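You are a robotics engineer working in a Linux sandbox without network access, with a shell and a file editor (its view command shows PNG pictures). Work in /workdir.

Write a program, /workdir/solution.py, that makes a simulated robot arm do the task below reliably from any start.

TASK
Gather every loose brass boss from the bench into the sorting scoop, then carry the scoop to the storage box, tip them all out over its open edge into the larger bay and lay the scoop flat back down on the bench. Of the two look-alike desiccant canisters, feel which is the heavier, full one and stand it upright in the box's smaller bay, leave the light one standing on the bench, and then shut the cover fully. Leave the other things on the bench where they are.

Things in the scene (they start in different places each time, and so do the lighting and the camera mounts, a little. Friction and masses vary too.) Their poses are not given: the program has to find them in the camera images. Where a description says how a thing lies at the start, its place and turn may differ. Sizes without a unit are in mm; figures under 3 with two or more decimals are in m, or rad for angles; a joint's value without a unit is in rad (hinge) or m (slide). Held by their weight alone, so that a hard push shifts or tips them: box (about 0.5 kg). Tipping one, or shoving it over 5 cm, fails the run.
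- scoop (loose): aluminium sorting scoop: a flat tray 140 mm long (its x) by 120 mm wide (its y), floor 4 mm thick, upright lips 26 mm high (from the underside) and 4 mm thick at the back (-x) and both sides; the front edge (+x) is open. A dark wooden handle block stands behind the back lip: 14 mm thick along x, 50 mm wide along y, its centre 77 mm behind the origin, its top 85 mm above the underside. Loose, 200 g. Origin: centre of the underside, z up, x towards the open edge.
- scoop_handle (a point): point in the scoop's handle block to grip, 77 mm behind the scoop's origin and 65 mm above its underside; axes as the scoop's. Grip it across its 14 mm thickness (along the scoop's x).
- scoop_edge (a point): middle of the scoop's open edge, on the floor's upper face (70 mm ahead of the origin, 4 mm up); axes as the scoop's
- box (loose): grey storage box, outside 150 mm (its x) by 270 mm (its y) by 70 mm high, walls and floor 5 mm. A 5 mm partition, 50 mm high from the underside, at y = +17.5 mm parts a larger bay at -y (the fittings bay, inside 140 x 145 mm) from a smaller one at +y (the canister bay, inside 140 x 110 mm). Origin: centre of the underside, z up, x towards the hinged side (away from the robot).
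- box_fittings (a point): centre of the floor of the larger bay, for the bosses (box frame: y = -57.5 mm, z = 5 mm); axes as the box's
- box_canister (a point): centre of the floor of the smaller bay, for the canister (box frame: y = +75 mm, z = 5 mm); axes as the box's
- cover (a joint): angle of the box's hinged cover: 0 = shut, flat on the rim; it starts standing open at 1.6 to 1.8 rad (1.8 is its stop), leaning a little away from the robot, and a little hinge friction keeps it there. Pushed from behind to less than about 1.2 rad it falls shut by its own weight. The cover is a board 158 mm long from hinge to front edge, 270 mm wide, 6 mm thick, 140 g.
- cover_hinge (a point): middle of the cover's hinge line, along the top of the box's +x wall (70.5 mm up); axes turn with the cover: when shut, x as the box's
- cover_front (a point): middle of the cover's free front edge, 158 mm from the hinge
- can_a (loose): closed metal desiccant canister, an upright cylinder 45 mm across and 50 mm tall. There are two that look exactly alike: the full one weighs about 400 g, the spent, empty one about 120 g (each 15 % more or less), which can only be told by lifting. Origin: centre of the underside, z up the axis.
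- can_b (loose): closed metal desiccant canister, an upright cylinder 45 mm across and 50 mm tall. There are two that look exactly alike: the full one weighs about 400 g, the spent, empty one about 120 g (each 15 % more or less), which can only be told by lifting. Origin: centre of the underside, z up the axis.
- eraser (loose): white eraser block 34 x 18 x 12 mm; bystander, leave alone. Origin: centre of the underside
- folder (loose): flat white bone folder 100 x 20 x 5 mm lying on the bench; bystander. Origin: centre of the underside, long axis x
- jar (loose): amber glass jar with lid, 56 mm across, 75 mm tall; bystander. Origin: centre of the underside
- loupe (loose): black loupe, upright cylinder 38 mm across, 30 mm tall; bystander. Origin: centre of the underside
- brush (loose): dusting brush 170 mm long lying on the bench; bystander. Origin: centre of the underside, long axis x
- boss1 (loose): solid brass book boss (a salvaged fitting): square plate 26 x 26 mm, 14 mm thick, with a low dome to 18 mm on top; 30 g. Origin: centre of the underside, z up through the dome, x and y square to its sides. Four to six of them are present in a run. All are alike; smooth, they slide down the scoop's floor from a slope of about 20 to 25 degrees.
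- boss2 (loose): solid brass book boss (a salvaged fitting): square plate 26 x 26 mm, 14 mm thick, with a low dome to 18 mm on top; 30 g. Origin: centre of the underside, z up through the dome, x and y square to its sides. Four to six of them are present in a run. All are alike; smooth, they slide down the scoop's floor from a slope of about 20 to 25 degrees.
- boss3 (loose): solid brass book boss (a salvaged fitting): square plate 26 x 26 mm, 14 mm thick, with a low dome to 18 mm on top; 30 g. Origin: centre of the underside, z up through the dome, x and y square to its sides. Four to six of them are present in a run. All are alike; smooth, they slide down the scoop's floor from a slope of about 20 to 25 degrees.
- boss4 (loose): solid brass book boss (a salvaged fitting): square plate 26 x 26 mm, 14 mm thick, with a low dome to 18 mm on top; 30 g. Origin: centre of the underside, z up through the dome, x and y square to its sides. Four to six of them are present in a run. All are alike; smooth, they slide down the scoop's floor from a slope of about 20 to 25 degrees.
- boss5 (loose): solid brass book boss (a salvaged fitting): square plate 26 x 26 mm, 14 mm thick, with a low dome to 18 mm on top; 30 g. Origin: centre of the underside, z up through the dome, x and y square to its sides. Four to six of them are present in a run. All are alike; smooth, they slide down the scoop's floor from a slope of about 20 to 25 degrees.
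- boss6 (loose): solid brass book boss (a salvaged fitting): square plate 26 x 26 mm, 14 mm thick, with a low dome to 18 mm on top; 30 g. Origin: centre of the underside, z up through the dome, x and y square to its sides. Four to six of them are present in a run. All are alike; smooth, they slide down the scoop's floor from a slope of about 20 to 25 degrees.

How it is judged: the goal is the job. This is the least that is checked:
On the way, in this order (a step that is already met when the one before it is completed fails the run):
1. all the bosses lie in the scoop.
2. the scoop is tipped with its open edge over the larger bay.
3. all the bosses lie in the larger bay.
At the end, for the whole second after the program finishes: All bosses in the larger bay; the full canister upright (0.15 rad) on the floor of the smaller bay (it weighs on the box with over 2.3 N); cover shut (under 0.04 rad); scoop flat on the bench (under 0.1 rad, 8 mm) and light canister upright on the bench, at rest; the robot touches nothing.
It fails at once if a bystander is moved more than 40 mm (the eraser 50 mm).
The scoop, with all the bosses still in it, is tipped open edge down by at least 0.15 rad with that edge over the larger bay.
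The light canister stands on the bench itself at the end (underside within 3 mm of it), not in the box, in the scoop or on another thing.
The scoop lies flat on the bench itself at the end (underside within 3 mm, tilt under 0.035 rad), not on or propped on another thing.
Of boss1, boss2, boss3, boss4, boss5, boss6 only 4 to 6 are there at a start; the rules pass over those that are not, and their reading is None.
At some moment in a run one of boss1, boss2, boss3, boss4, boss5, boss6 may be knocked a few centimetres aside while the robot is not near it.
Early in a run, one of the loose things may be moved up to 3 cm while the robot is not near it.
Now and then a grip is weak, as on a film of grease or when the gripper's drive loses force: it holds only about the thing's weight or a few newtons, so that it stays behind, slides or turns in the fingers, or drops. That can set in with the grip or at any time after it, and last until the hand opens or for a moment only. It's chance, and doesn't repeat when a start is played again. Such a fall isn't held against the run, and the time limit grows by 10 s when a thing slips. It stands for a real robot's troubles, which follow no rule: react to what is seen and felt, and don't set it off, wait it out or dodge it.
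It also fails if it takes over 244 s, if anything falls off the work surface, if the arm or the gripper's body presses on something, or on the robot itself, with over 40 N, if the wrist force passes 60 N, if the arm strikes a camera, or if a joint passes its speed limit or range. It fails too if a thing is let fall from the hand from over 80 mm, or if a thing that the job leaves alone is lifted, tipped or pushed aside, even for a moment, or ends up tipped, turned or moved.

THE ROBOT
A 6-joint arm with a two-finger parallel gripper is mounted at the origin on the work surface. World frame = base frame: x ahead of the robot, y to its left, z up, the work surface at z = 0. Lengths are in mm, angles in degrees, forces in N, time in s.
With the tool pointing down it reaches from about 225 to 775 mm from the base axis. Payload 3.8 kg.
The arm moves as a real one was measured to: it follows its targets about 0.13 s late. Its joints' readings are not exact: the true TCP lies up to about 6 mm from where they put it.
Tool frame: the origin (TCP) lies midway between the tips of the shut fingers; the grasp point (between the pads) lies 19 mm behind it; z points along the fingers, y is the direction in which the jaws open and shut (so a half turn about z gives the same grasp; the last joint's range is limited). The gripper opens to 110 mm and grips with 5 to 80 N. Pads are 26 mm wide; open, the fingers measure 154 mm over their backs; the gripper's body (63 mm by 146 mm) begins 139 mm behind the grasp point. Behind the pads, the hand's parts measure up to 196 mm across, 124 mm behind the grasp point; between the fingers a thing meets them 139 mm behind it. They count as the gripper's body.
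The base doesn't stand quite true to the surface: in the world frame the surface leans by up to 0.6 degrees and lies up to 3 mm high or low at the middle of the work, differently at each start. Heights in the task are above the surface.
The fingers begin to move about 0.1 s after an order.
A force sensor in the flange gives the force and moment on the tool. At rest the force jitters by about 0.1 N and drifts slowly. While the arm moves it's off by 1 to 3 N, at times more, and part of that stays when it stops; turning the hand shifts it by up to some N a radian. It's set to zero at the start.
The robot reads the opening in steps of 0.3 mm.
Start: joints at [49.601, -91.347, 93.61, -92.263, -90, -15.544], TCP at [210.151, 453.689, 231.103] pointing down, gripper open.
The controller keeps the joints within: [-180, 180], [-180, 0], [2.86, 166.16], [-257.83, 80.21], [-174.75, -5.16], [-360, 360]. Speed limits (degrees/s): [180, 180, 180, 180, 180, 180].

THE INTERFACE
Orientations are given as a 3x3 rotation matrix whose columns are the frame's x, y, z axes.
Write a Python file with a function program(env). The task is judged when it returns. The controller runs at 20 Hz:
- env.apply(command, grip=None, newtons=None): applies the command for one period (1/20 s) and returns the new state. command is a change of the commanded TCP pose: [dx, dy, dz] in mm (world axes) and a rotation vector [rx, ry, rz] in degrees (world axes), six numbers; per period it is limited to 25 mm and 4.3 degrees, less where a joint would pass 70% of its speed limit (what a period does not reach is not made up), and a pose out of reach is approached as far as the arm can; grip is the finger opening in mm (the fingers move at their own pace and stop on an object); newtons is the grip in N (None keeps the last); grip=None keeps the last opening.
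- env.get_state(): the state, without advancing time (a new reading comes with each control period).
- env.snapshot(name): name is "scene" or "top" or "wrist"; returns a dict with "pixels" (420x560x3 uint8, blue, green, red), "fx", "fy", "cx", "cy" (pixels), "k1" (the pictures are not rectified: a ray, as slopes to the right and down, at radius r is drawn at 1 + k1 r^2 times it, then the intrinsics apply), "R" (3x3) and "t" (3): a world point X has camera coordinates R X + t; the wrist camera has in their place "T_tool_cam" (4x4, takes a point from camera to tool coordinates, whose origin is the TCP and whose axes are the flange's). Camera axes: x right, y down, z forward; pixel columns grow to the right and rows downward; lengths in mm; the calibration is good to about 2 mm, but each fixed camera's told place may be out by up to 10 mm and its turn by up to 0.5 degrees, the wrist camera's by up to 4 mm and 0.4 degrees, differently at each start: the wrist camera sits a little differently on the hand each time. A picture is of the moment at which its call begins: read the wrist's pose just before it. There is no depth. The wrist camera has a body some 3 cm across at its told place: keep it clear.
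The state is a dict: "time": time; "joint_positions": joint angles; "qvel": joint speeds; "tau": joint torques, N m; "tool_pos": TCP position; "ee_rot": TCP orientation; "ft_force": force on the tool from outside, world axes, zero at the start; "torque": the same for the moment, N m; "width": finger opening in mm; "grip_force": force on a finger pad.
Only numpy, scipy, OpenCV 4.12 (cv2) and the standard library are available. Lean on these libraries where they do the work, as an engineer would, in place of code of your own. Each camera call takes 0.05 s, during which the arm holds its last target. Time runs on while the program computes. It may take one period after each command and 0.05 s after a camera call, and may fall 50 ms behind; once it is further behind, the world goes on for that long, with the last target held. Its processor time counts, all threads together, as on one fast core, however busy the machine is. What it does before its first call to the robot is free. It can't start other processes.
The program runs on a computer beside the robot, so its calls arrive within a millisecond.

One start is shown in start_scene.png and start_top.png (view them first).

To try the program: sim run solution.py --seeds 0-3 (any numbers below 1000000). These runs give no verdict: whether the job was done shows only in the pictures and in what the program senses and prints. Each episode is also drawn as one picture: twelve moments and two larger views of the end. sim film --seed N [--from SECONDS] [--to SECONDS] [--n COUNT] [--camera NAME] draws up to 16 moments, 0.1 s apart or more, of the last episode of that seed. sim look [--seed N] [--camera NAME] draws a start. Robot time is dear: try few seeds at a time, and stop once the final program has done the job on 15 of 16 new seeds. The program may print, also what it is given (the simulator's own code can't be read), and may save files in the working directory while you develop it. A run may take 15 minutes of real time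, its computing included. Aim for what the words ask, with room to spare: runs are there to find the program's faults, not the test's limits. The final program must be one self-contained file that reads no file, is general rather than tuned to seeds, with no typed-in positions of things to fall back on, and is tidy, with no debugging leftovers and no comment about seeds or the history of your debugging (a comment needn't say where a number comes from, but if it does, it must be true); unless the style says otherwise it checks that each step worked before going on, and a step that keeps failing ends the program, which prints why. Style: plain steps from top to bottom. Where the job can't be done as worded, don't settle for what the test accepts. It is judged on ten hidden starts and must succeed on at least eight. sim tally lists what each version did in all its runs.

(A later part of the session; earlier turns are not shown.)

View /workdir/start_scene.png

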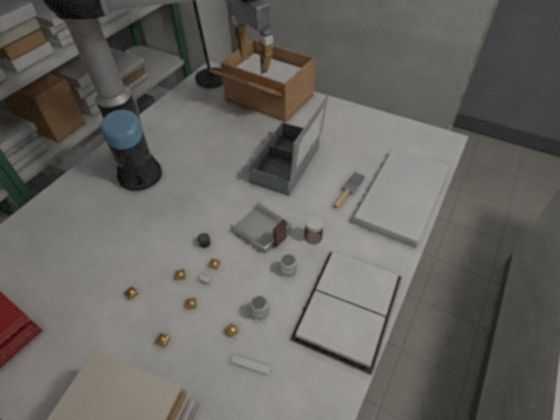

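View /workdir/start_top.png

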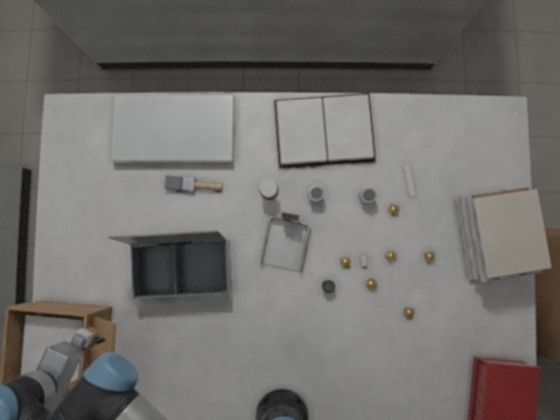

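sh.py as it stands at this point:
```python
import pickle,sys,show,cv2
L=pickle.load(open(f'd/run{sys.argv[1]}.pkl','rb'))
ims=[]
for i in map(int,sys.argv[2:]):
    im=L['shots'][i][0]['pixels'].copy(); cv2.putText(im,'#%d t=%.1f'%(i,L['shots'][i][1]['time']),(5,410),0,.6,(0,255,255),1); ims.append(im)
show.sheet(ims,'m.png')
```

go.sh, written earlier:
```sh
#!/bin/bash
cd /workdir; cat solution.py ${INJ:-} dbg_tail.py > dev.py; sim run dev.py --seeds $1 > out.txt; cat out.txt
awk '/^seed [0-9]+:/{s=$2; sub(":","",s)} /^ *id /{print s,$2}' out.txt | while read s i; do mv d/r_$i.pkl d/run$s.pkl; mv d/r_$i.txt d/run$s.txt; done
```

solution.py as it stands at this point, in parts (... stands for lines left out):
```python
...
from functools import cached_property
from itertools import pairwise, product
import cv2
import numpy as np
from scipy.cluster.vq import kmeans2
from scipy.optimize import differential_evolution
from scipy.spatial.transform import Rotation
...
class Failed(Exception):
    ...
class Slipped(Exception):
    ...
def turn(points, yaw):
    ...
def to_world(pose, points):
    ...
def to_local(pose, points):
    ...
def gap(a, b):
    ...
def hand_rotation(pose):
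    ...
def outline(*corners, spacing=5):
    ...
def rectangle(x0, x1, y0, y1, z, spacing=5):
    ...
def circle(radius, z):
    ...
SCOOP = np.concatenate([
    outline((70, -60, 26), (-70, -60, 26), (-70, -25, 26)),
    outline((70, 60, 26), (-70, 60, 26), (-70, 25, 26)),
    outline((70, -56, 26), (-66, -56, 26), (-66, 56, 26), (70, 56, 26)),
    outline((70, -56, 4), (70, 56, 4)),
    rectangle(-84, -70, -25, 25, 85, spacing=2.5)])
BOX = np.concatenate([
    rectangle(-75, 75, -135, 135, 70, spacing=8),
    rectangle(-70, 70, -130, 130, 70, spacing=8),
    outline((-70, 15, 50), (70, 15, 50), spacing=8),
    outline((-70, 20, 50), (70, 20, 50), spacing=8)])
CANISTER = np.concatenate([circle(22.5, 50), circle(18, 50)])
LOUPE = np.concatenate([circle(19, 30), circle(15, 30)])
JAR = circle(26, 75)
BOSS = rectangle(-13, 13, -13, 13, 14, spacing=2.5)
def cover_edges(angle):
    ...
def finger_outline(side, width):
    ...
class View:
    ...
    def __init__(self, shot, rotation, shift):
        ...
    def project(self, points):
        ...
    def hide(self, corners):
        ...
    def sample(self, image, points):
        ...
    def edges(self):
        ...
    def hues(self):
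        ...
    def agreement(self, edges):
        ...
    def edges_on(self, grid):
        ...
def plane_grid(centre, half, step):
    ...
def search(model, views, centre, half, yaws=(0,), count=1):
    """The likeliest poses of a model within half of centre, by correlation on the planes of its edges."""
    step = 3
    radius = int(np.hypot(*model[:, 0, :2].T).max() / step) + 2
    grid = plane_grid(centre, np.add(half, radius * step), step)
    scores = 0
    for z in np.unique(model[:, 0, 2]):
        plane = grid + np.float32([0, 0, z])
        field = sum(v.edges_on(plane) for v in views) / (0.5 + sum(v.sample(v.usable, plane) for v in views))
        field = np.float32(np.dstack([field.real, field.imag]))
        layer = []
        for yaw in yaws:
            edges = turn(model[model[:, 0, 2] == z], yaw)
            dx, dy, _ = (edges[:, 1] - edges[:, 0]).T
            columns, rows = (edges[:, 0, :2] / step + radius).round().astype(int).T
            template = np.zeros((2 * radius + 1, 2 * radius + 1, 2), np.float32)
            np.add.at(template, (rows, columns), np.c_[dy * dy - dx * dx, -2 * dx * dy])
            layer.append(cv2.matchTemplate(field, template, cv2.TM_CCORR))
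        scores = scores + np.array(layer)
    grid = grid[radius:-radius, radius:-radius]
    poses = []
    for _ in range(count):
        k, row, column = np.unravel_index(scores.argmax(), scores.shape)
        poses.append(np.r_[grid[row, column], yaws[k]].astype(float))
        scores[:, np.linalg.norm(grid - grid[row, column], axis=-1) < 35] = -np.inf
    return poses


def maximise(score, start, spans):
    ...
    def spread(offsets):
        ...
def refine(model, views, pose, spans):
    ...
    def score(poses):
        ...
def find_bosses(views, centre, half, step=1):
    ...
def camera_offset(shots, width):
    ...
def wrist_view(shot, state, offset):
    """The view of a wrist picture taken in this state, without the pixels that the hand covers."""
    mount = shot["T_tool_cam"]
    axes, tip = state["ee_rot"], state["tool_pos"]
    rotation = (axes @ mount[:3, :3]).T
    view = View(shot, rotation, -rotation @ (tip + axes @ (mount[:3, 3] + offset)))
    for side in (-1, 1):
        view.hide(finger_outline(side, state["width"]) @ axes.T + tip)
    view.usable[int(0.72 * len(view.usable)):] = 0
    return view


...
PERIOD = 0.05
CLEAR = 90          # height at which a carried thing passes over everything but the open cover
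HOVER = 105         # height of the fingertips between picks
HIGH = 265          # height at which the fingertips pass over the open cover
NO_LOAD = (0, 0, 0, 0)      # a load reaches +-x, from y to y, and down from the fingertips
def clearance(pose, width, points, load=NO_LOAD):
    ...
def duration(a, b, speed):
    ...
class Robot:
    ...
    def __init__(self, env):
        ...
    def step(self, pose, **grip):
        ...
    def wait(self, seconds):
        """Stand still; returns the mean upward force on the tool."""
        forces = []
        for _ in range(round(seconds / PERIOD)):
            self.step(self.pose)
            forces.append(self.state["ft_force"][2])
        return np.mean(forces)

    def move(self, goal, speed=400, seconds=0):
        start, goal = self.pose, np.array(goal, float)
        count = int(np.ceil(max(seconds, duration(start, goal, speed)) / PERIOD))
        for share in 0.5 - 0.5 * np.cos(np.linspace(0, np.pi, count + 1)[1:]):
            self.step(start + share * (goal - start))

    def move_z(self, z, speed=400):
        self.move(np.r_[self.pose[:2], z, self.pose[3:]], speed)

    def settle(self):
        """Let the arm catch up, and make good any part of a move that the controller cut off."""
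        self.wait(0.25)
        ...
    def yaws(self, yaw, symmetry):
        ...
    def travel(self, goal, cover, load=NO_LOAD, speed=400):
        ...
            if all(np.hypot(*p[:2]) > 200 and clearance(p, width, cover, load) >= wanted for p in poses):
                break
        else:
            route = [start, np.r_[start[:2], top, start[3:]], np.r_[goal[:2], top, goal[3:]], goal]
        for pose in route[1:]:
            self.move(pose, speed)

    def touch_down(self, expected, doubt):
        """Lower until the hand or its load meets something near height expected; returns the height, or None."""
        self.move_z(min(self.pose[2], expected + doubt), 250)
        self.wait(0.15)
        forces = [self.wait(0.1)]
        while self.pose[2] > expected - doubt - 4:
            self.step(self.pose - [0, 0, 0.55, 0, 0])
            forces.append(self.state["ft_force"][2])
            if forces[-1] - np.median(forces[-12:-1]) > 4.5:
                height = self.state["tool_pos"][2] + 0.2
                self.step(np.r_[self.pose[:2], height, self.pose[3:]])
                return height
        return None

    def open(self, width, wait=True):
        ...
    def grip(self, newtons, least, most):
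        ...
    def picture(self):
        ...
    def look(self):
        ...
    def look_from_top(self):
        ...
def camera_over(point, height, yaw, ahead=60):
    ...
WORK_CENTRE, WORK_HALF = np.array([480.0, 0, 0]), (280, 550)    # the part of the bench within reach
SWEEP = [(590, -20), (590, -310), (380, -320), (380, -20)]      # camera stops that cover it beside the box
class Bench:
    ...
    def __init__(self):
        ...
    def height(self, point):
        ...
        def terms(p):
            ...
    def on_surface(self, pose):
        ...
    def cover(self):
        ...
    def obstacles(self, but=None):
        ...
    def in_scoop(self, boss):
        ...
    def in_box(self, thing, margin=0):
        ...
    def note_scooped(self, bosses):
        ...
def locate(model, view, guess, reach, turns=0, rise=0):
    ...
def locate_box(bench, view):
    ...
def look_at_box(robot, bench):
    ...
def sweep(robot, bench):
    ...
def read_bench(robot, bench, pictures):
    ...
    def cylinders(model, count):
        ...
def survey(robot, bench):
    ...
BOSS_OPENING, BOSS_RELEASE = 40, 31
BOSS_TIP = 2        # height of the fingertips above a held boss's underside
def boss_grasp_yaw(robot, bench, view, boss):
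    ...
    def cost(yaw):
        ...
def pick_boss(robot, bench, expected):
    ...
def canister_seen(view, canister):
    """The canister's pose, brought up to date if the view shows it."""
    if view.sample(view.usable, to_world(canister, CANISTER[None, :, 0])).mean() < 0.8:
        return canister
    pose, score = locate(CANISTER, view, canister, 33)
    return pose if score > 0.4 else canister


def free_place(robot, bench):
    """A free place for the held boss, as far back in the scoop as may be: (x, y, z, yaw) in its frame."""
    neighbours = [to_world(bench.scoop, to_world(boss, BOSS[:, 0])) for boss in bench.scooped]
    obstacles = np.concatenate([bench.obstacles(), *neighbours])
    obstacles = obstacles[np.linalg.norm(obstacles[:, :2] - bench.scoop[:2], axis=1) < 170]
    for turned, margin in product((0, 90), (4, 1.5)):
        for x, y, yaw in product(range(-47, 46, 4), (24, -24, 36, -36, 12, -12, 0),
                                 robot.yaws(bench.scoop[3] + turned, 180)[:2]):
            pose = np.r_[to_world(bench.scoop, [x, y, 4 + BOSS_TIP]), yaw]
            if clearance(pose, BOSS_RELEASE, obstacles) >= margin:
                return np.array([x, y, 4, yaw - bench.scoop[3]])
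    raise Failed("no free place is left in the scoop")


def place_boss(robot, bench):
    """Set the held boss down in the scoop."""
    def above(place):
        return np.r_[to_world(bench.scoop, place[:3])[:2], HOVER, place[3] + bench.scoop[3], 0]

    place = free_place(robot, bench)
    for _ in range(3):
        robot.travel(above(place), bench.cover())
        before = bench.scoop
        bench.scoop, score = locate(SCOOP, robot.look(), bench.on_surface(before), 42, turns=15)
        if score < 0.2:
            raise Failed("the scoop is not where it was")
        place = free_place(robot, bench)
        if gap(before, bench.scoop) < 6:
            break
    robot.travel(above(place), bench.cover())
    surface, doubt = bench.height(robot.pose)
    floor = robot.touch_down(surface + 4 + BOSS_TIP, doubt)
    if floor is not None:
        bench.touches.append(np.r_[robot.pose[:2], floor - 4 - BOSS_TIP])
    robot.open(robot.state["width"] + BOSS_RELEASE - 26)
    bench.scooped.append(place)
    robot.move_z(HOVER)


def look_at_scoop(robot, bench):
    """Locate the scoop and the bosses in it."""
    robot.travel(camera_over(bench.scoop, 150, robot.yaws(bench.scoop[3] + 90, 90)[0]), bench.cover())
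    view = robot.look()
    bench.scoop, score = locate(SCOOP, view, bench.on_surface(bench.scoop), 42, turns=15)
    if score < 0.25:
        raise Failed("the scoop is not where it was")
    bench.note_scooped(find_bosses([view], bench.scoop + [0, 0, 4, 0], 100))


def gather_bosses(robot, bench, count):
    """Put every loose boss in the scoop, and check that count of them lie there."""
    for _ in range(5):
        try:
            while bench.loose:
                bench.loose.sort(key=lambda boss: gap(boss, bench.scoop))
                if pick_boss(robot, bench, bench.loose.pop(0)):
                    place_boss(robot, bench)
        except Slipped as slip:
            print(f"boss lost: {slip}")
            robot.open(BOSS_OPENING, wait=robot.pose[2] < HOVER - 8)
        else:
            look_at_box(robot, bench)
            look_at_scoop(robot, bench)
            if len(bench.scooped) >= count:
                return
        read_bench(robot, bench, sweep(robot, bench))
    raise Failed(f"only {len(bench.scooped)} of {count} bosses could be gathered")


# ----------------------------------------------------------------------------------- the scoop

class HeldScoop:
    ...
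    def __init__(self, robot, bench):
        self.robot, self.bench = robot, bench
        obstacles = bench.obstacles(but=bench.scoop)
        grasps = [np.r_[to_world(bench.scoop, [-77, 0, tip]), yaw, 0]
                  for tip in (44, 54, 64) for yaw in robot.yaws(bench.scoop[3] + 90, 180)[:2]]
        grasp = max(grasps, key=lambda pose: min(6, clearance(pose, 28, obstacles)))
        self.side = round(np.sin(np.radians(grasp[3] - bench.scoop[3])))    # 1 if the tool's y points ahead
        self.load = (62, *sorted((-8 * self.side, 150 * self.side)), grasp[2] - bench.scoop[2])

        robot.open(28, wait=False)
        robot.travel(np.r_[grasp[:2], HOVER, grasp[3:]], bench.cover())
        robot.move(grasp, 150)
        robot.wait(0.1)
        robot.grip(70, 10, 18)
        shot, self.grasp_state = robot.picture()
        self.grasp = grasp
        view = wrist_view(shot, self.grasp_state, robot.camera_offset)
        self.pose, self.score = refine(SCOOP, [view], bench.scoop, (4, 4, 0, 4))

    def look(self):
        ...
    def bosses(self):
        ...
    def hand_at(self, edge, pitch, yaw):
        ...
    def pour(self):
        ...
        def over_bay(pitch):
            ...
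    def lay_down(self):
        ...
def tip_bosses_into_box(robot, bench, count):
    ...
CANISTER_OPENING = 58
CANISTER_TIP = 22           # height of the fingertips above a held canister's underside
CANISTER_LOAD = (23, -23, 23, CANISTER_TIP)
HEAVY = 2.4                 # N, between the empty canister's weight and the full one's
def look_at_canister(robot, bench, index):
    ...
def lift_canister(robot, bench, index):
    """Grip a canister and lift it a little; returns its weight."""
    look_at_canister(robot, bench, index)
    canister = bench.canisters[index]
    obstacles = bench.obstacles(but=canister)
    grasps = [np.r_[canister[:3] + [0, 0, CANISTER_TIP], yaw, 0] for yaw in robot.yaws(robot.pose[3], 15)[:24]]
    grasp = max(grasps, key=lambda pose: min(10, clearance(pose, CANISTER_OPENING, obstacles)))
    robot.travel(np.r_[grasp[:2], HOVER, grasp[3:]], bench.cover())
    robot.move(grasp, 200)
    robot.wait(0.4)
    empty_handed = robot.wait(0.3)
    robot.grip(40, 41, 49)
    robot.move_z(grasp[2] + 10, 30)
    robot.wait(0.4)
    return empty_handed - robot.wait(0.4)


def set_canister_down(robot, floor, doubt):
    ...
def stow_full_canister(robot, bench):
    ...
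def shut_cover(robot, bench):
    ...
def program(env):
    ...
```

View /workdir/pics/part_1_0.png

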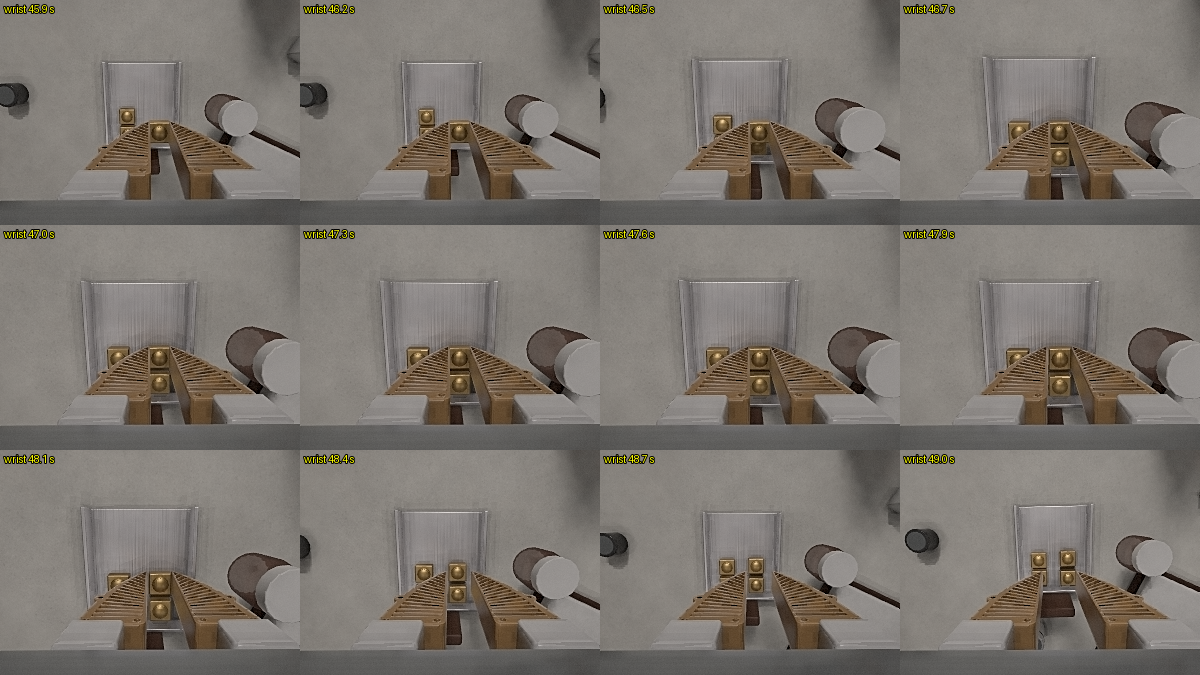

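```bash
cd /workdir; cat > ed.py <<'E'
def edit(pairs,path='solution.py'):
    s=open(path).read()
    for p in pairs:
        if len(p)==2:
            assert s.count(p[0])==1,(s.count(p[0]),p[0]); s=s.replace(*p)
        else:
            a=s.index(p[0]); b=s.index(p[1],a); s=s[:a]+p[2]+s[b:]
    open(path,'w').write(s)
E
python3 - <<'E'
from ed import edit
edit([
('''    for side in (-1, 1):
        view.hide(finger_outline(side, state["width"]) @ axes.T + tip)
''','''    fingers = [finger_outline(side, state["width"]) @ axes.T + tip for side in (-1, 1)]
    for body in [np.concatenate(fingers)] if state["grip_force"] > 2 else fingers:
        view.hide(body)
'''),
('    def move(self, goal','    def move_z','''    def path(self, goal, speed):
        start, goal = self.pose, np.array(goal, float)
        count = int(np.ceil(duration(start, goal, speed) / PERIOD))
        return start + np.outer(0.5 - 0.5 * np.cos(np.linspace(0, np.pi, count + 1)[1:]), goal - start)

    def move(self, goal, speed=400):
        for pose in self.path(goal, speed):
            self.step(pose)

'''),
('    def touch_down','    def open(','''    def descend(self, z, speed):
        """Go down to z; False if something pushes back on the way."""
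        free = self.state["ft_force"][2]
        path = self.path(np.r_[self.pose[:2], z, self.pose[3:]], speed)
        for pose in [*path, *[path[-1]] * 4]:
            self.step(pose)
            if self.state["ft_force"][2] - free > 10:
                return False
        return True

    def touch_down(self, expected, doubt):
        """Lower until the hand or its load meets something near height expected; returns the height, or None."""
        if self.descend(min(self.pose[2], expected + doubt), 220):
            forces = [self.state["ft_force"][2]]
            while forces[-1] - np.median(forces[-14:]) < 4.5:
                if self.pose[2] < expected - doubt - 4:
                    return None
                self.step(self.pose - [0, 0, 0.55, 0, 0])
                forces.append(self.state["ft_force"][2])
        height = self.state["tool_pos"][2] + 0.2
        self.step(np.r_[self.pose[:2], height, self.pose[3:]])
        return height

'''),
('def place_boss','def gather_bosses','''def look_at_scoop(robot, bench):
    """Locate the scoop and the bosses in it."""
    for _ in range(2):
        before = bench.on_surface(bench.scoop)
        robot.travel(camera_over(before, 135, robot.yaws(before[3], 180)[0], ahead=72), bench.cover())
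        view = robot.look()
        bench.scoop, score = locate(SCOOP, view, before, 42, turns=15)
        if score < 0.25:
            raise Failed("the scoop is not where it was")
        if gap(before, bench.scoop) < 10:
            break
    bench.note_scooped(find_bosses([view], bench.scoop + [0, 0, 4, 0], 100))


def place_boss(robot, bench):
    """Set the held boss down in the scoop."""
    look_at_scoop(robot, bench)
    place = free_place(robot, bench)
    robot.travel(np.r_[place[:2], HOVER, place[3], 0], bench.cover())
    surface, doubt = bench.height(place)
    floor = robot.touch_down(surface + 4 + BOSS_TIP, doubt)
    if floor is not None and floor < surface + 4 + BOSS_TIP + doubt:
        bench.touches.append(np.r_[place[:2], floor - 4 - BOSS_TIP])
    robot.open(BOSS_RELEASE)
    robot.move_z(HOVER)


'''),
('''may be: (x, y, z, yaw) in its frame."""''','''may be: the hand's (x, y, z, yaw)."""'''),
("return np.array([x, y, 4, yaw - bench.scoop[3]])","return pose"),
("robot.grip(40, 41, 49)","robot.grip(22, 40, 49)"),
("robot.grip(70, 10, 18)","robot.grip(70, 6, 18)"),
])
E
./go.sh 0; grep -v -E "refine (BOSS|CAN)|boss_grasp" d/run0.txt | tail -75
```

```text
seed 0: ran (110.54 s, 2.59 s of it while the program computed)
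  peaks (forces smoothed over 0.04 s; joint_speed as a share of its limit): {'wrist_N': 12.08, 'joint_speed': 0.55}
  printed:
    the canisters weigh 2.1 N and 3.5 N
    done: 5 bosses and the full canister are in the box, and the cover is shut
    id 19371
seed 0 drawn, picture: /workdir/pics/film_21_0.png
1 run
8.2-8.2 #5 find_bosses  -> ([ 382. -399.    0.   90.],[ 469. -365.    0.   90.],[ 473. -285.    0.   45.],[ 451. -199.    0.   90.],[ 530. -200.    0.   90.])
0.0-8.2 #5 survey  -> 5
11.9-11.9 #6 find_bosses  -> ([ 448.2 -212.7    0.    14. ],[ 521.8 -206.8    0.    14. ])
13.7-15.8 #6 touch_down (0.00,11.54) -> 1.08
15.9-16.4 #6 grip (20,12,38) -> None
8.2-17.0 #6 pick_boss  -> True
18.0-18.0 #7 refine SCOOP  -> ([563.7 -42.4   0.9 119.1],0.44)
18.0-18.0 #7 find_bosses  -> ()
18.0-18.0 #7 free_place  -> [565.6 -95.1   6.9 -60.9]
18.5-20.0 #7 touch_down (6.97,4.42) -> 7.56
17.0-20.9 #7 place_boss  -> None
22.0-22.0 #8 find_bosses  -> ([ 443.6 -207.5    1.1   54.5])
22.5-24.0 #8 touch_down (1.11,4.03) -> 1.18
24.1-24.6 #8 grip (20,12,38) -> None
20.9-25.2 #8 pick_boss  -> True
26.4-26.4 #9 refine SCOOP  -> ([563.6 -42.4   1.5 119.1],0.44)
26.4-26.4 #9 find_bosses  -> ([565.5 -98.3   5.5  29.1])
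26.4-26.4 #9 free_place  -> [607.5 -71.7   7.5 -60.9]
26.9-28.3 #9 touch_down (7.46,3.67) -> 7.87
25.2-29.2 #9 place_boss  -> None
30.6-30.6 #10 find_bosses  -> ([ 463.8 -292.5    1.    33.7])
32.4-33.9 #10 touch_down (1.00,3.67) -> 0.72
34.1-34.5 #10 grip (20,12,38) -> None
29.2-35.2 #10 pick_boss  -> True
37.3-37.3 #11 refine SCOOP  -> ([564.2 -42.9   1.7 119.2],0.45)
37.3-37.3 #11 find_bosses  -> ([565.8 -98.2   5.7  29.1],[608.  -74.6   5.7  29.7])
37.3-37.3 #11 free_place  -> [550.6 -67.7   7.7 -60.8]
37.9-39.3 #11 touch_down (7.62,3.10) -> 7.88
35.2-40.2 #11 place_boss  -> None
41.8-41.8 #12 find_bosses  -> ([ 380.  -404.     0.5   90. ],[ 460.2 -371.2    0.5   74.7])
43.5-45.0 #12 touch_down (0.55,3.66) -> 0.32
45.2-45.6 #12 grip (20,12,38) -> None
40.2-46.3 #12 pick_boss  -> True
47.7-47.7 #13 refine SCOOP  -> ([564.2 -43.    1.8 119.2],0.45)
47.7-47.7 #13 find_bosses  -> ([550.9 -71.2   5.8  29.1],[565.3 -97.4   5.8  29.1],[607.7 -74.6   5.8  29.1])
47.7-47.7 #13 free_place  -> [592.5 -44.4   7.8 -60.8]
48.3-49.7 #13 touch_down (7.87,2.96) -> 8.00
46.3-50.6 #13 place_boss  -> None
52.7-52.7 #14 find_bosses  -> ([ 374.  -403.5    0.2   90. ])
53.1-54.6 #14 touch_down (0.18,3.38) -> 0.16
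54.7-55.2 #14 grip (20,12,38) -> None
50.6-55.8 #14 pick_boss  -> True
57.6-57.6 #15 refine SCOOP  -> ([564.1 -42.9   1.9 119.1],0.45)
57.6-57.6 #15 find_bosses  -> ([545.8 -72.3   5.9  54.5],[565.2 -97.3   5.9  29.1],[607.6 -74.7   5.9  29.1],[537.8 -32.7   5.9  77. ])
57.6-57.6 #15 free_place  -> [592.4 -44.3   7.9 -60.9]
58.2-59.5 #15 touch_down (7.91,2.78) -> 8.00
55.8-60.4 #15 place_boss  -> None
63.1-63.1 #16 refine BOX  -> ([501.6 350.    3.2   3.6],0.59)
66.0-66.0 #17 refine SCOOP  -> ([564.1 -42.9   1.9 119.1],0.52)
66.0-66.0 #17 find_bosses  -> ([545.8 -72.8   5.9  56.3],[565.3 -97.5   5.9  29.7],[593.2 -48.2   5.9  29.1],[607.4 -74.1   5.9  29.1],[537.8 -32.8   5.9  77.5])
8.2-66.0 #17 gather_bosses  -> None
68.6-69.1 #17 grip (70,6,18) -> None
69.3-69.3 #18 refine SCOOP  -> ([565.  -41.9   1.9 119.1],0.29)
69.9-69.9 #19 refine SCOOP  -> ([565.2 -42.2   2.3 119.2],0.30)
69.7-69.9 #19 look  -> .
72.7-72.7 #20 refine SCOOP  -> ([564.7 -41.8   1.2 119.1],0.31)
72.4-72.7 #20 look  -> .
75.5-75.5 #21 refine SCOOP  -> ([564.5 -41.8   0.7 119. ],0.28)
75.2-75.5 #21 look  -> .
75.5-75.5 #21 find_bosses  -> ([481.8  36.6   5.9  59. ])
75.2-75.5 #21 bosses  -> 0
69.3-76.4 #21 pour  -> None
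78.2-79.6 #21 touch_down (45.90,4) -> 46.02
76.4-80.4 #21 lay_down  -> None
8.2-80.4 #21 tip_bosses_into_box  -> None
82.6-82.6 #22 refine BOX  -> ([500.1 351.4   3.1   3.6],0.53)
87.2-87.7 #23 grip (22,40,49) -> None
82.6-89.0 #23 lift_canister  -> 2.10
89.0-89.9 #23 touch_down (23.32,3) -> 23.37
93.7-94.1 #24 grip (22,40,49) -> None
90.8-95.5 #24 lift_canister  -> 3.54
100.5-101.9 #24 touch_down (30.08,7) -> 31.91
104.5-104.5 #25 refine BOX  -> ([501.5 349.8   3.1   3.6],0.61)
80.4-104.5 #25 stow_full_canister  -> None
104.5-109.2 #26 shut_cover  -> None
```

View /workdir/pics/film_21_0.png

```bash
cd /workdir; python3 sh.py 0 17 18 20 21 22 23 25 26; cat > pl.py <<'E'
import pickle,sys,numpy as np
np.set_printoptions(precision=2,suppress=True,linewidth=200)
L=pickle.load(open(f'd/run{sys.argv[1]}.pkl','rb'))
a,b=map(float,sys.argv[2:4]); n=int(sys.argv[4]) if len(sys.argv)>4 else 1
for k,s in [x for x in L['states'] if a<x[1]['time']<b][::n]: print('%.2f'%s['time'],k or '',s['tool_pos'].round(1),s['ft_force'].round(1),s['torque'],round(s['width'],1),round(s['grip_force'],1),s['tau'][1:4])
E
python3 pl.py 0 86.3 90.5 2; python3 pl.py 0 93 96 2
```

View /workdir/m.png

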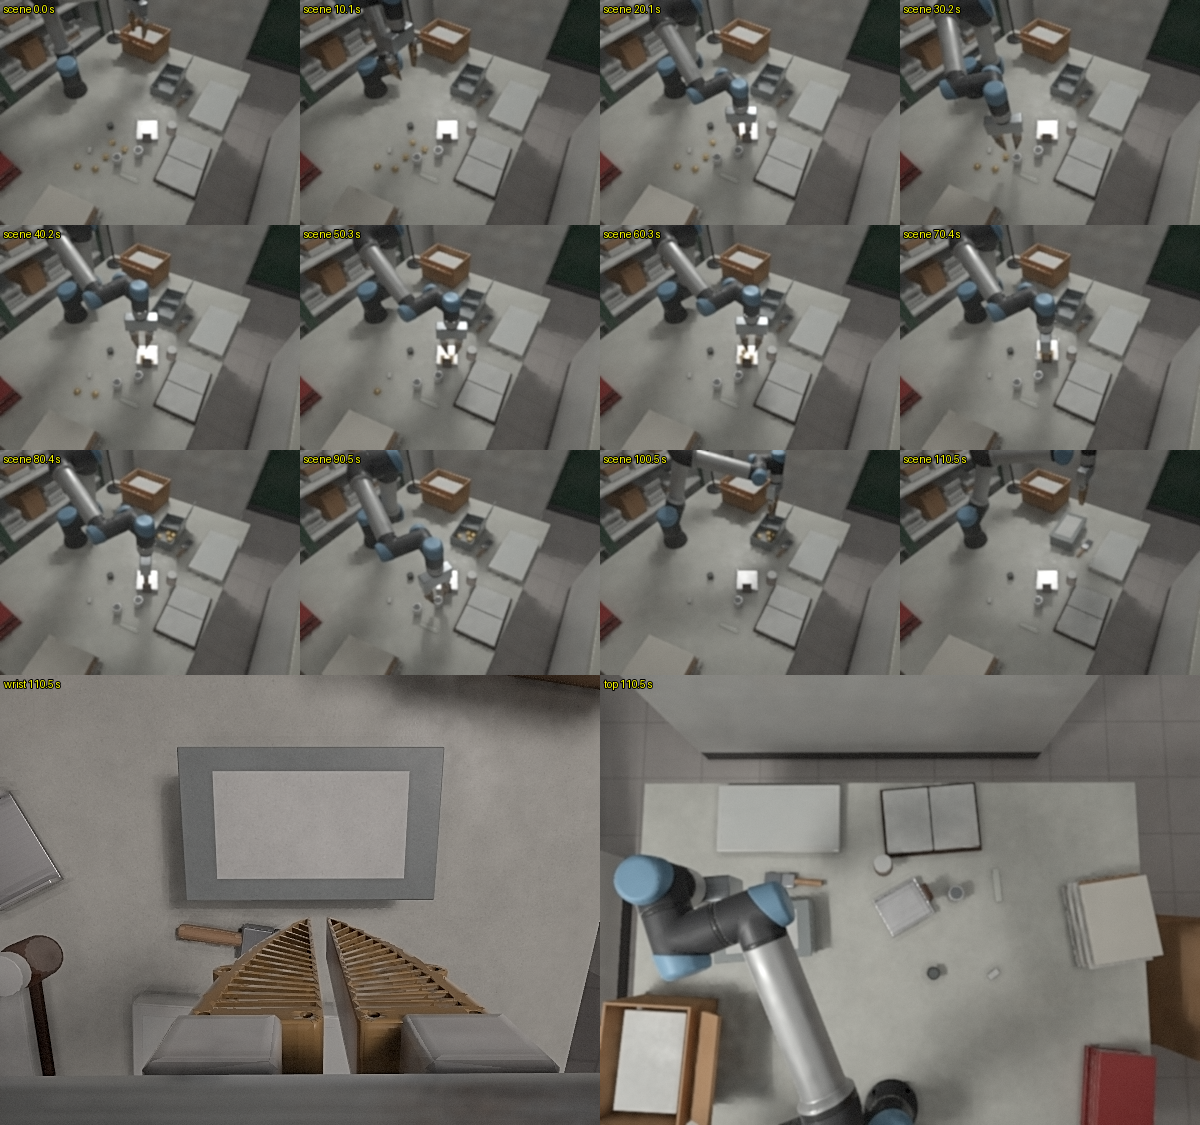

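```text
86.34  [ 600.4 -193.1   62.2] [ 6.4 -8.   0.4] [-0.29 -0.18  0.09] 58.0 0.0 [-39.4  -23.31  -2.82]
86.44  [ 600.2 -193.    44.3] [ 5.7 -9.1  0.8] [-0.33 -0.18  0.11] 58.0 0.0 [-42.41 -24.89  -2.74]
86.54  [ 600.  -192.9   31.1] [ 5.8 -8.8 -0.8] [-0.3  -0.16  0.1 ] 58.0 0.0 [-44.62 -25.77  -2.65]
86.64  [ 599.9 -192.8   24.9] [ 5.5 -8.7 -0.5] [-0.29 -0.16  0.1 ] 58.0 0.0 [-43.33 -24.16  -2.74]
86.74  [ 600.  -192.9   23.5] [ 5.8 -8.9  0.3] [-0.3  -0.17  0.1 ] 58.0 0.0 [-41.1 -22.4  -2.8]
86.84  [ 600.1 -192.9   23.3] [ 5.5 -8.9  0.3] [-0.3  -0.15  0.09] 58.0 0.0 [-40.63 -22.05  -2.83]
86.94  [ 600.1 -192.9   23.3] [ 5.6 -8.9  0.6] [-0.28 -0.15  0.09] 58.0 0.0 [-40.58 -22.02  -2.82]
87.04  [ 600.1 -192.9   23.3] [ 5.5 -8.8  0.4] [-0.3  -0.15  0.1 ] 58.0 0.0 [-40.56 -22.    -2.83]
87.14  [ 600.1 -192.9   23.3] [ 5.3 -8.8  0.3] [-0.31 -0.16  0.09] 58.0 0.0 [-40.54 -21.99  -2.83]
87.24  [ 600.1 -192.9   23.3] [ 5.5 -8.8  0.4] [-0.3  -0.15  0.1 ] 58.0 0.0 [-40.56 -21.98  -2.82]
87.34  [ 600.1 -192.9   23.3] [ 5.5 -8.9  0.4] [-0.31 -0.15  0.1 ] 58.0 0.0 [-40.57 -21.99  -2.82]
87.44  [ 600.1 -192.9   23.3] [ 5.4 -8.5  0.2] [-0.18 -0.19  0.08] 42.7 22.0 [-40.89 -22.13  -2.85]
87.54  [ 600.1 -192.9   23.3] [ 5.3 -8.8  0.2] [-0.3  -0.15  0.09] 42.7 22.0 [-40.58 -22.02  -2.83]
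87.64  [ 600.1 -192.9   23.3] [ 5.5 -8.9  0.3] [-0.29 -0.16  0.08] 42.7 22.0 [-40.6  -22.04  -2.84]
87.74  [ 600.1 -192.9   23.3] [ 5.7 -8.7 -0.2] [-0.3  -0.19  0.11] 42.7 22.0 [-40.75 -22.13  -2.81]
87.84  [ 600.  -192.8   23.5] [ 5.6 -9.  -1.3] [-0.29 -0.15  0.09] 42.7 22.0 [-42.19 -23.21  -2.93]
87.94  [ 600.  -192.8   24.8] [ 5.5 -8.8 -1.3] [-0.3  -0.16  0.1 ] 42.7 22.0 [-42.   -23.1   -2.94]
88.04  [ 600.  -192.9   27.1] [ 6.  -8.9 -1.7] [-0.3  -0.18  0.08] 42.7 22.0 [-41.49 -22.83  -2.95]
88.14  [ 600.1 -192.9   29.8] [ 5.9 -8.6 -1.4] [-0.29 -0.18  0.08] 42.7 22.0 [-40.87 -22.48  -2.98]
88.24  [ 600.1 -192.9   31.9] [ 5.9 -8.6 -1.3] [-0.28 -0.17  0.1 ] 42.7 22.0 [-40.43 -22.21  -3.01]
88.34  [ 600.1 -192.9   32.9] [ 5.7 -8.4 -1.4] [-0.29 -0.18  0.08] 42.7 22.0 [-40.64 -22.43  -2.97]
88.44  [ 600.1 -192.9   33.1] [ 5.9 -8.3 -1.7] [-0.29 -0.16  0.1 ] 42.7 22.0 [-41.02 -22.72  -2.97]
88.54  [ 600.1 -192.9   33.2] [ 5.7 -8.6 -1.5] [-0.29 -0.16  0.09] 42.7 22.0 [-41.09 -22.79  -2.96]
88.64  [ 600.  -192.9   33.2] [ 5.7 -8.6 -1.7] [-0.3  -0.18  0.09] 42.7 22.0 [-41.12 -22.8   -2.97]
88.74  [ 600.  -192.9   33.2] [ 5.7 -8.6 -1.8] [-0.28 -0.17  0.11] 42.7 22.0 [-41.13 -22.81  -2.96]
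88.84  [ 600.  -192.9   33.2] [ 5.8 -8.4 -1.7] [-0.29 -0.16  0.09] 42.7 22.0 [-41.09 -22.81  -2.96]
88.94  [ 600.  -192.9   33.2] [ 5.6 -8.5 -1.5] [-0.29 -0.17  0.09] 42.7 22.0 [-41.12 -22.78  -2.97]
89.04  [ 600.1 -192.9   33.2] [ 5.8 -8.5 -1.7] [-0.28 -0.17  0.11] 42.7 22.0 [-41.11 -22.8   -2.95]
89.14  [ 600.1 -192.9   32.8] [ 5.9 -8.6 -1.3] [-0.29 -0.16  0.1 ] 42.7 22.0 [-39.18 -21.32  -3.06]
89.24  [ 600.2 -192.9   30. ] [ 5.9 -8.7 -0.8] [-0.3  -0.17  0.09] 42.7 22.0 [-41.14 -22.75  -2.9 ]
89.34  [ 599.9 -192.8   27.1] [ 6.1 -8.4 -1.8] [-0.29 -0.17  0.1 ] 42.7 22.0 [-42.82 -23.81  -2.95]
89.44  [ 600.  -192.9   26.3] [ 6.  -8.6 -1.4] [-0.29 -0.18  0.09] 42.7 22.0 [-41.62 -22.88  -2.93]
89.54  [ 600.1 -192.9   26. ] [ 5.9 -8.6 -1. ] [-0.29 -0.19  0.08] 42.7 22.0 [-40.8  -22.28  -2.96]
89.64  [ 600.  -192.9   25.2] [ 5.9 -8.2 -1.7] [-0.28 -0.18  0.08] 42.7 22.0 [-41.19 -22.54  -2.99]
89.74  [ 600.1 -192.9   24.2] [ 6.  -8.8 -1.6] [-0.29 -0.17  0.09] 42.7 22.0 [-41.31 -22.57  -2.96]
89.84  [ 600.1 -192.9   23.2] [ 4.6 -7.9  6. ] [-0.08  0.22  0.1 ] 42.7 22.0 [-36.71 -20.22  -2.74]
89.94 {'grip': 54, 'newtons': 20} [ 600.2 -192.9   22.8] [ 6.  -8.5 -0.7] [-0.33 -0.21  0.11] 43.1 10.9 [-41.17 -22.3   -2.78]
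90.04  [ 600.1 -192.9   23.2] [ 5.7 -8.4 -0. ] [-0.28 -0.16  0.09] 49.3 0.0 [-40.24 -21.75  -2.8 ]
90.14  [ 600.1 -192.9   23.3] [ 5.7 -8.5  0.3] [-0.29 -0.17  0.1 ] 53.4 0.0 [-40.48 -21.93  -2.83]
90.24  [ 600.  -192.9   23.8] [ 5.6 -8.6 -1. ] [-0.29 -0.17  0.1 ] 54.0 0.0 [-43.52 -24.23  -2.66]
90.34  [ 599.9 -192.8   28.9] [ 5.5 -8.7 -2. ] [-0.28 -0.17  0.11] 54.0 0.0 [-45.47 -26.15  -2.65]
90.44  [ 599.9 -192.8   41.8] [ 5.1 -8.1 -1. ] [-0.3  -0.18  0.09] 54.0 0.0 [-43.59 -25.82  -2.67]
93.04  [ 529.8 -277.5   26.7] [ 5.7 -8.3 -0.9] [-0.28 -0.16  0.09] 58.0 0.0 [-41.75 -25.15  -2.7 ]
93.14  [ 529.9 -277.6   23.5] [ 6.  -8.7 -0.3] [-0.31 -0.17  0.08] 58.0 0.0 [-38.7  -22.76  -2.77]
93.24  [ 530.  -277.6   23. ] [ 6.2 -8.8 -0.1] [-0.29 -0.18  0.08] 58.0 0.0 [-37.5  -21.84  -2.81]
93.34  [ 530.  -277.6   22.9] [ 6.1 -8.9 -0.1] [-0.31 -0.19  0.11] 58.0 0.0 [-37.31 -21.7   -2.82]
93.44  [ 530.  -277.7   22.9] [ 6.1 -8.8 -0.2] [-0.3  -0.18  0.09] 58.0 0.0 [-37.29 -21.67  -2.81]
93.54  [ 530.  -277.7   22.9] [ 6.1 -8.7 -0.2] [-0.29 -0.17  0.1 ] 58.0 0.0 [-37.29 -21.65  -2.83]
93.64  [ 530.1 -277.7   22.9] [ 6.  -8.5  0. ] [-0.3  -0.18  0.08] 58.0 0.0 [-37.28 -21.66  -2.84]
93.74 {'grip': 0, 'newtons': 22} [ 530.  -277.7   22.9] [ 5.9 -8.8 -0.1] [-0.29 -0.18  0.09] 58.0 0.0 [-37.29 -21.68  -2.82]
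93.84  [ 530.  -277.7   22.9] [ 6.1 -8.6 -0.2] [-0.3  -0.18  0.1 ] 49.0 0.0 [-37.27 -21.63  -2.82]
93.94  [ 530.  -277.6   22.9] [ 6.1 -8.5 -0.1] [-0.27 -0.19  0.09] 42.1 22.0 [-37.29 -21.65  -2.84]
94.04  [ 530.1 -277.7   22.9] [ 6.2 -8.7  0.1] [-0.28 -0.2   0.09] 42.1 22.0 [-37.29 -21.67  -2.82]
94.14  [ 530.1 -277.7   22.9] [ 5.9 -8.8 -0.1] [-0.28 -0.2   0.09] 42.1 22.0 [-37.29 -21.66  -2.84]
94.24  [ 530.  -277.6   22.9] [ 6.6 -9.  -1.5] [-0.39 -0.29  0.09] 42.1 22.0 [-38.37 -22.26  -2.78]
94.34  [ 529.8 -277.5   23.4] [ 6.1 -8.4 -3.7] [-0.28 -0.18  0.1 ] 42.1 22.0 [-40.26 -23.93  -3.18]
94.44  [ 529.8 -277.4   25.2] [ 6.3 -8.9 -3.6] [-0.29 -0.17  0.11] 42.1 22.0 [-39.74 -23.58  -3.16]
94.54  [ 529.8 -277.5   27.8] [ 5.7 -8.5 -3.7] [-0.28 -0.17  0.1 ] 42.1 22.0 [-39.14 -23.27  -3.17]
94.64  [ 529.8 -277.5   30.3] [ 6.3 -8.8 -3.6] [-0.29 -0.17  0.09] 42.1 22.0 [-38.54 -22.97  -3.2 ]
94.74  [ 529.9 -277.5   31.9] [ 5.6 -8.4 -3.8] [-0.29 -0.17  0.1 ] 42.1 22.0 [-38.31 -22.85  -3.21]
94.84  [ 529.9 -277.5   32.4] [ 5.7 -8.4 -3.6] [-0.27 -0.16  0.09] 42.1 22.0 [-38.82 -23.26  -3.19]
94.94  [ 529.8 -277.5   32.5] [ 5.7 -8.2 -3.7] [-0.26 -0.16  0.09] 42.1 22.0 [-39.02 -23.43  -3.19]
95.04  [ 529.8 -277.5   32.5] [ 5.9 -8.2 -3.7] [-0.28 -0.16  0.1 ] 42.1 22.0 [-39.04 -23.42  -3.18]
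95.14  [ 529.8 -277.5   32.5] [ 5.8 -8.4 -3.7] [-0.28 -0.15  0.1 ] 42.1 22.0 [-39.07 -23.42  -3.17]
95.24  [ 529.8 -277.5   32.5] [ 5.6 -8.2 -3.8] [-0.26 -0.17  0.09] 42.1 22.0 [-39.03 -23.44  -3.16]
95.34  [ 529.8 -277.5   32.6] [ 5.9 -8.4 -3.5] [-0.27 -0.15  0.1 ] 42.1 22.0 [-39.05 -23.43  -3.2 ]
95.44  [ 529.8 -277.5   32.5] [ 5.8 -8.4 -3.8] [-0.27 -0.16  0.09] 42.1 22.0 [-39.04 -23.43  -3.17]
95.54  [ 529.8 -277.5   32.6] [ 5.7 -8.4 -4. ] [-0.28 -0.17  0.1 ] 42.1 22.0 [-40.08 -24.22  -3.11]
95.64  [ 529.6 -277.3   34.8] [ 5.2 -8.7 -5.5] [-0.28 -0.16  0.09] 42.1 22.0 [-44.2  -27.69  -3.  ]
95.74  [ 529.6 -277.3   44.7] [ 5.1 -8.8 -5.6] [-0.28 -0.14  0.11] 42.1 22.0 [-43.53 -28.18  -3.  ]
95.84  [ 529.8 -277.4   62.4] [ 5.4 -8.9 -3.9] [-0.29 -0.17  0.1 ] 42.1 22.0 [-40.09 -26.68  -3.09]
95.94  [ 530.  -277.6   83.7] [ 4.7 -8.2 -2.6] [-0.29 -0.15  0.1 ] 42.1 22.0 [-36.33 -24.08  -3.19]
```

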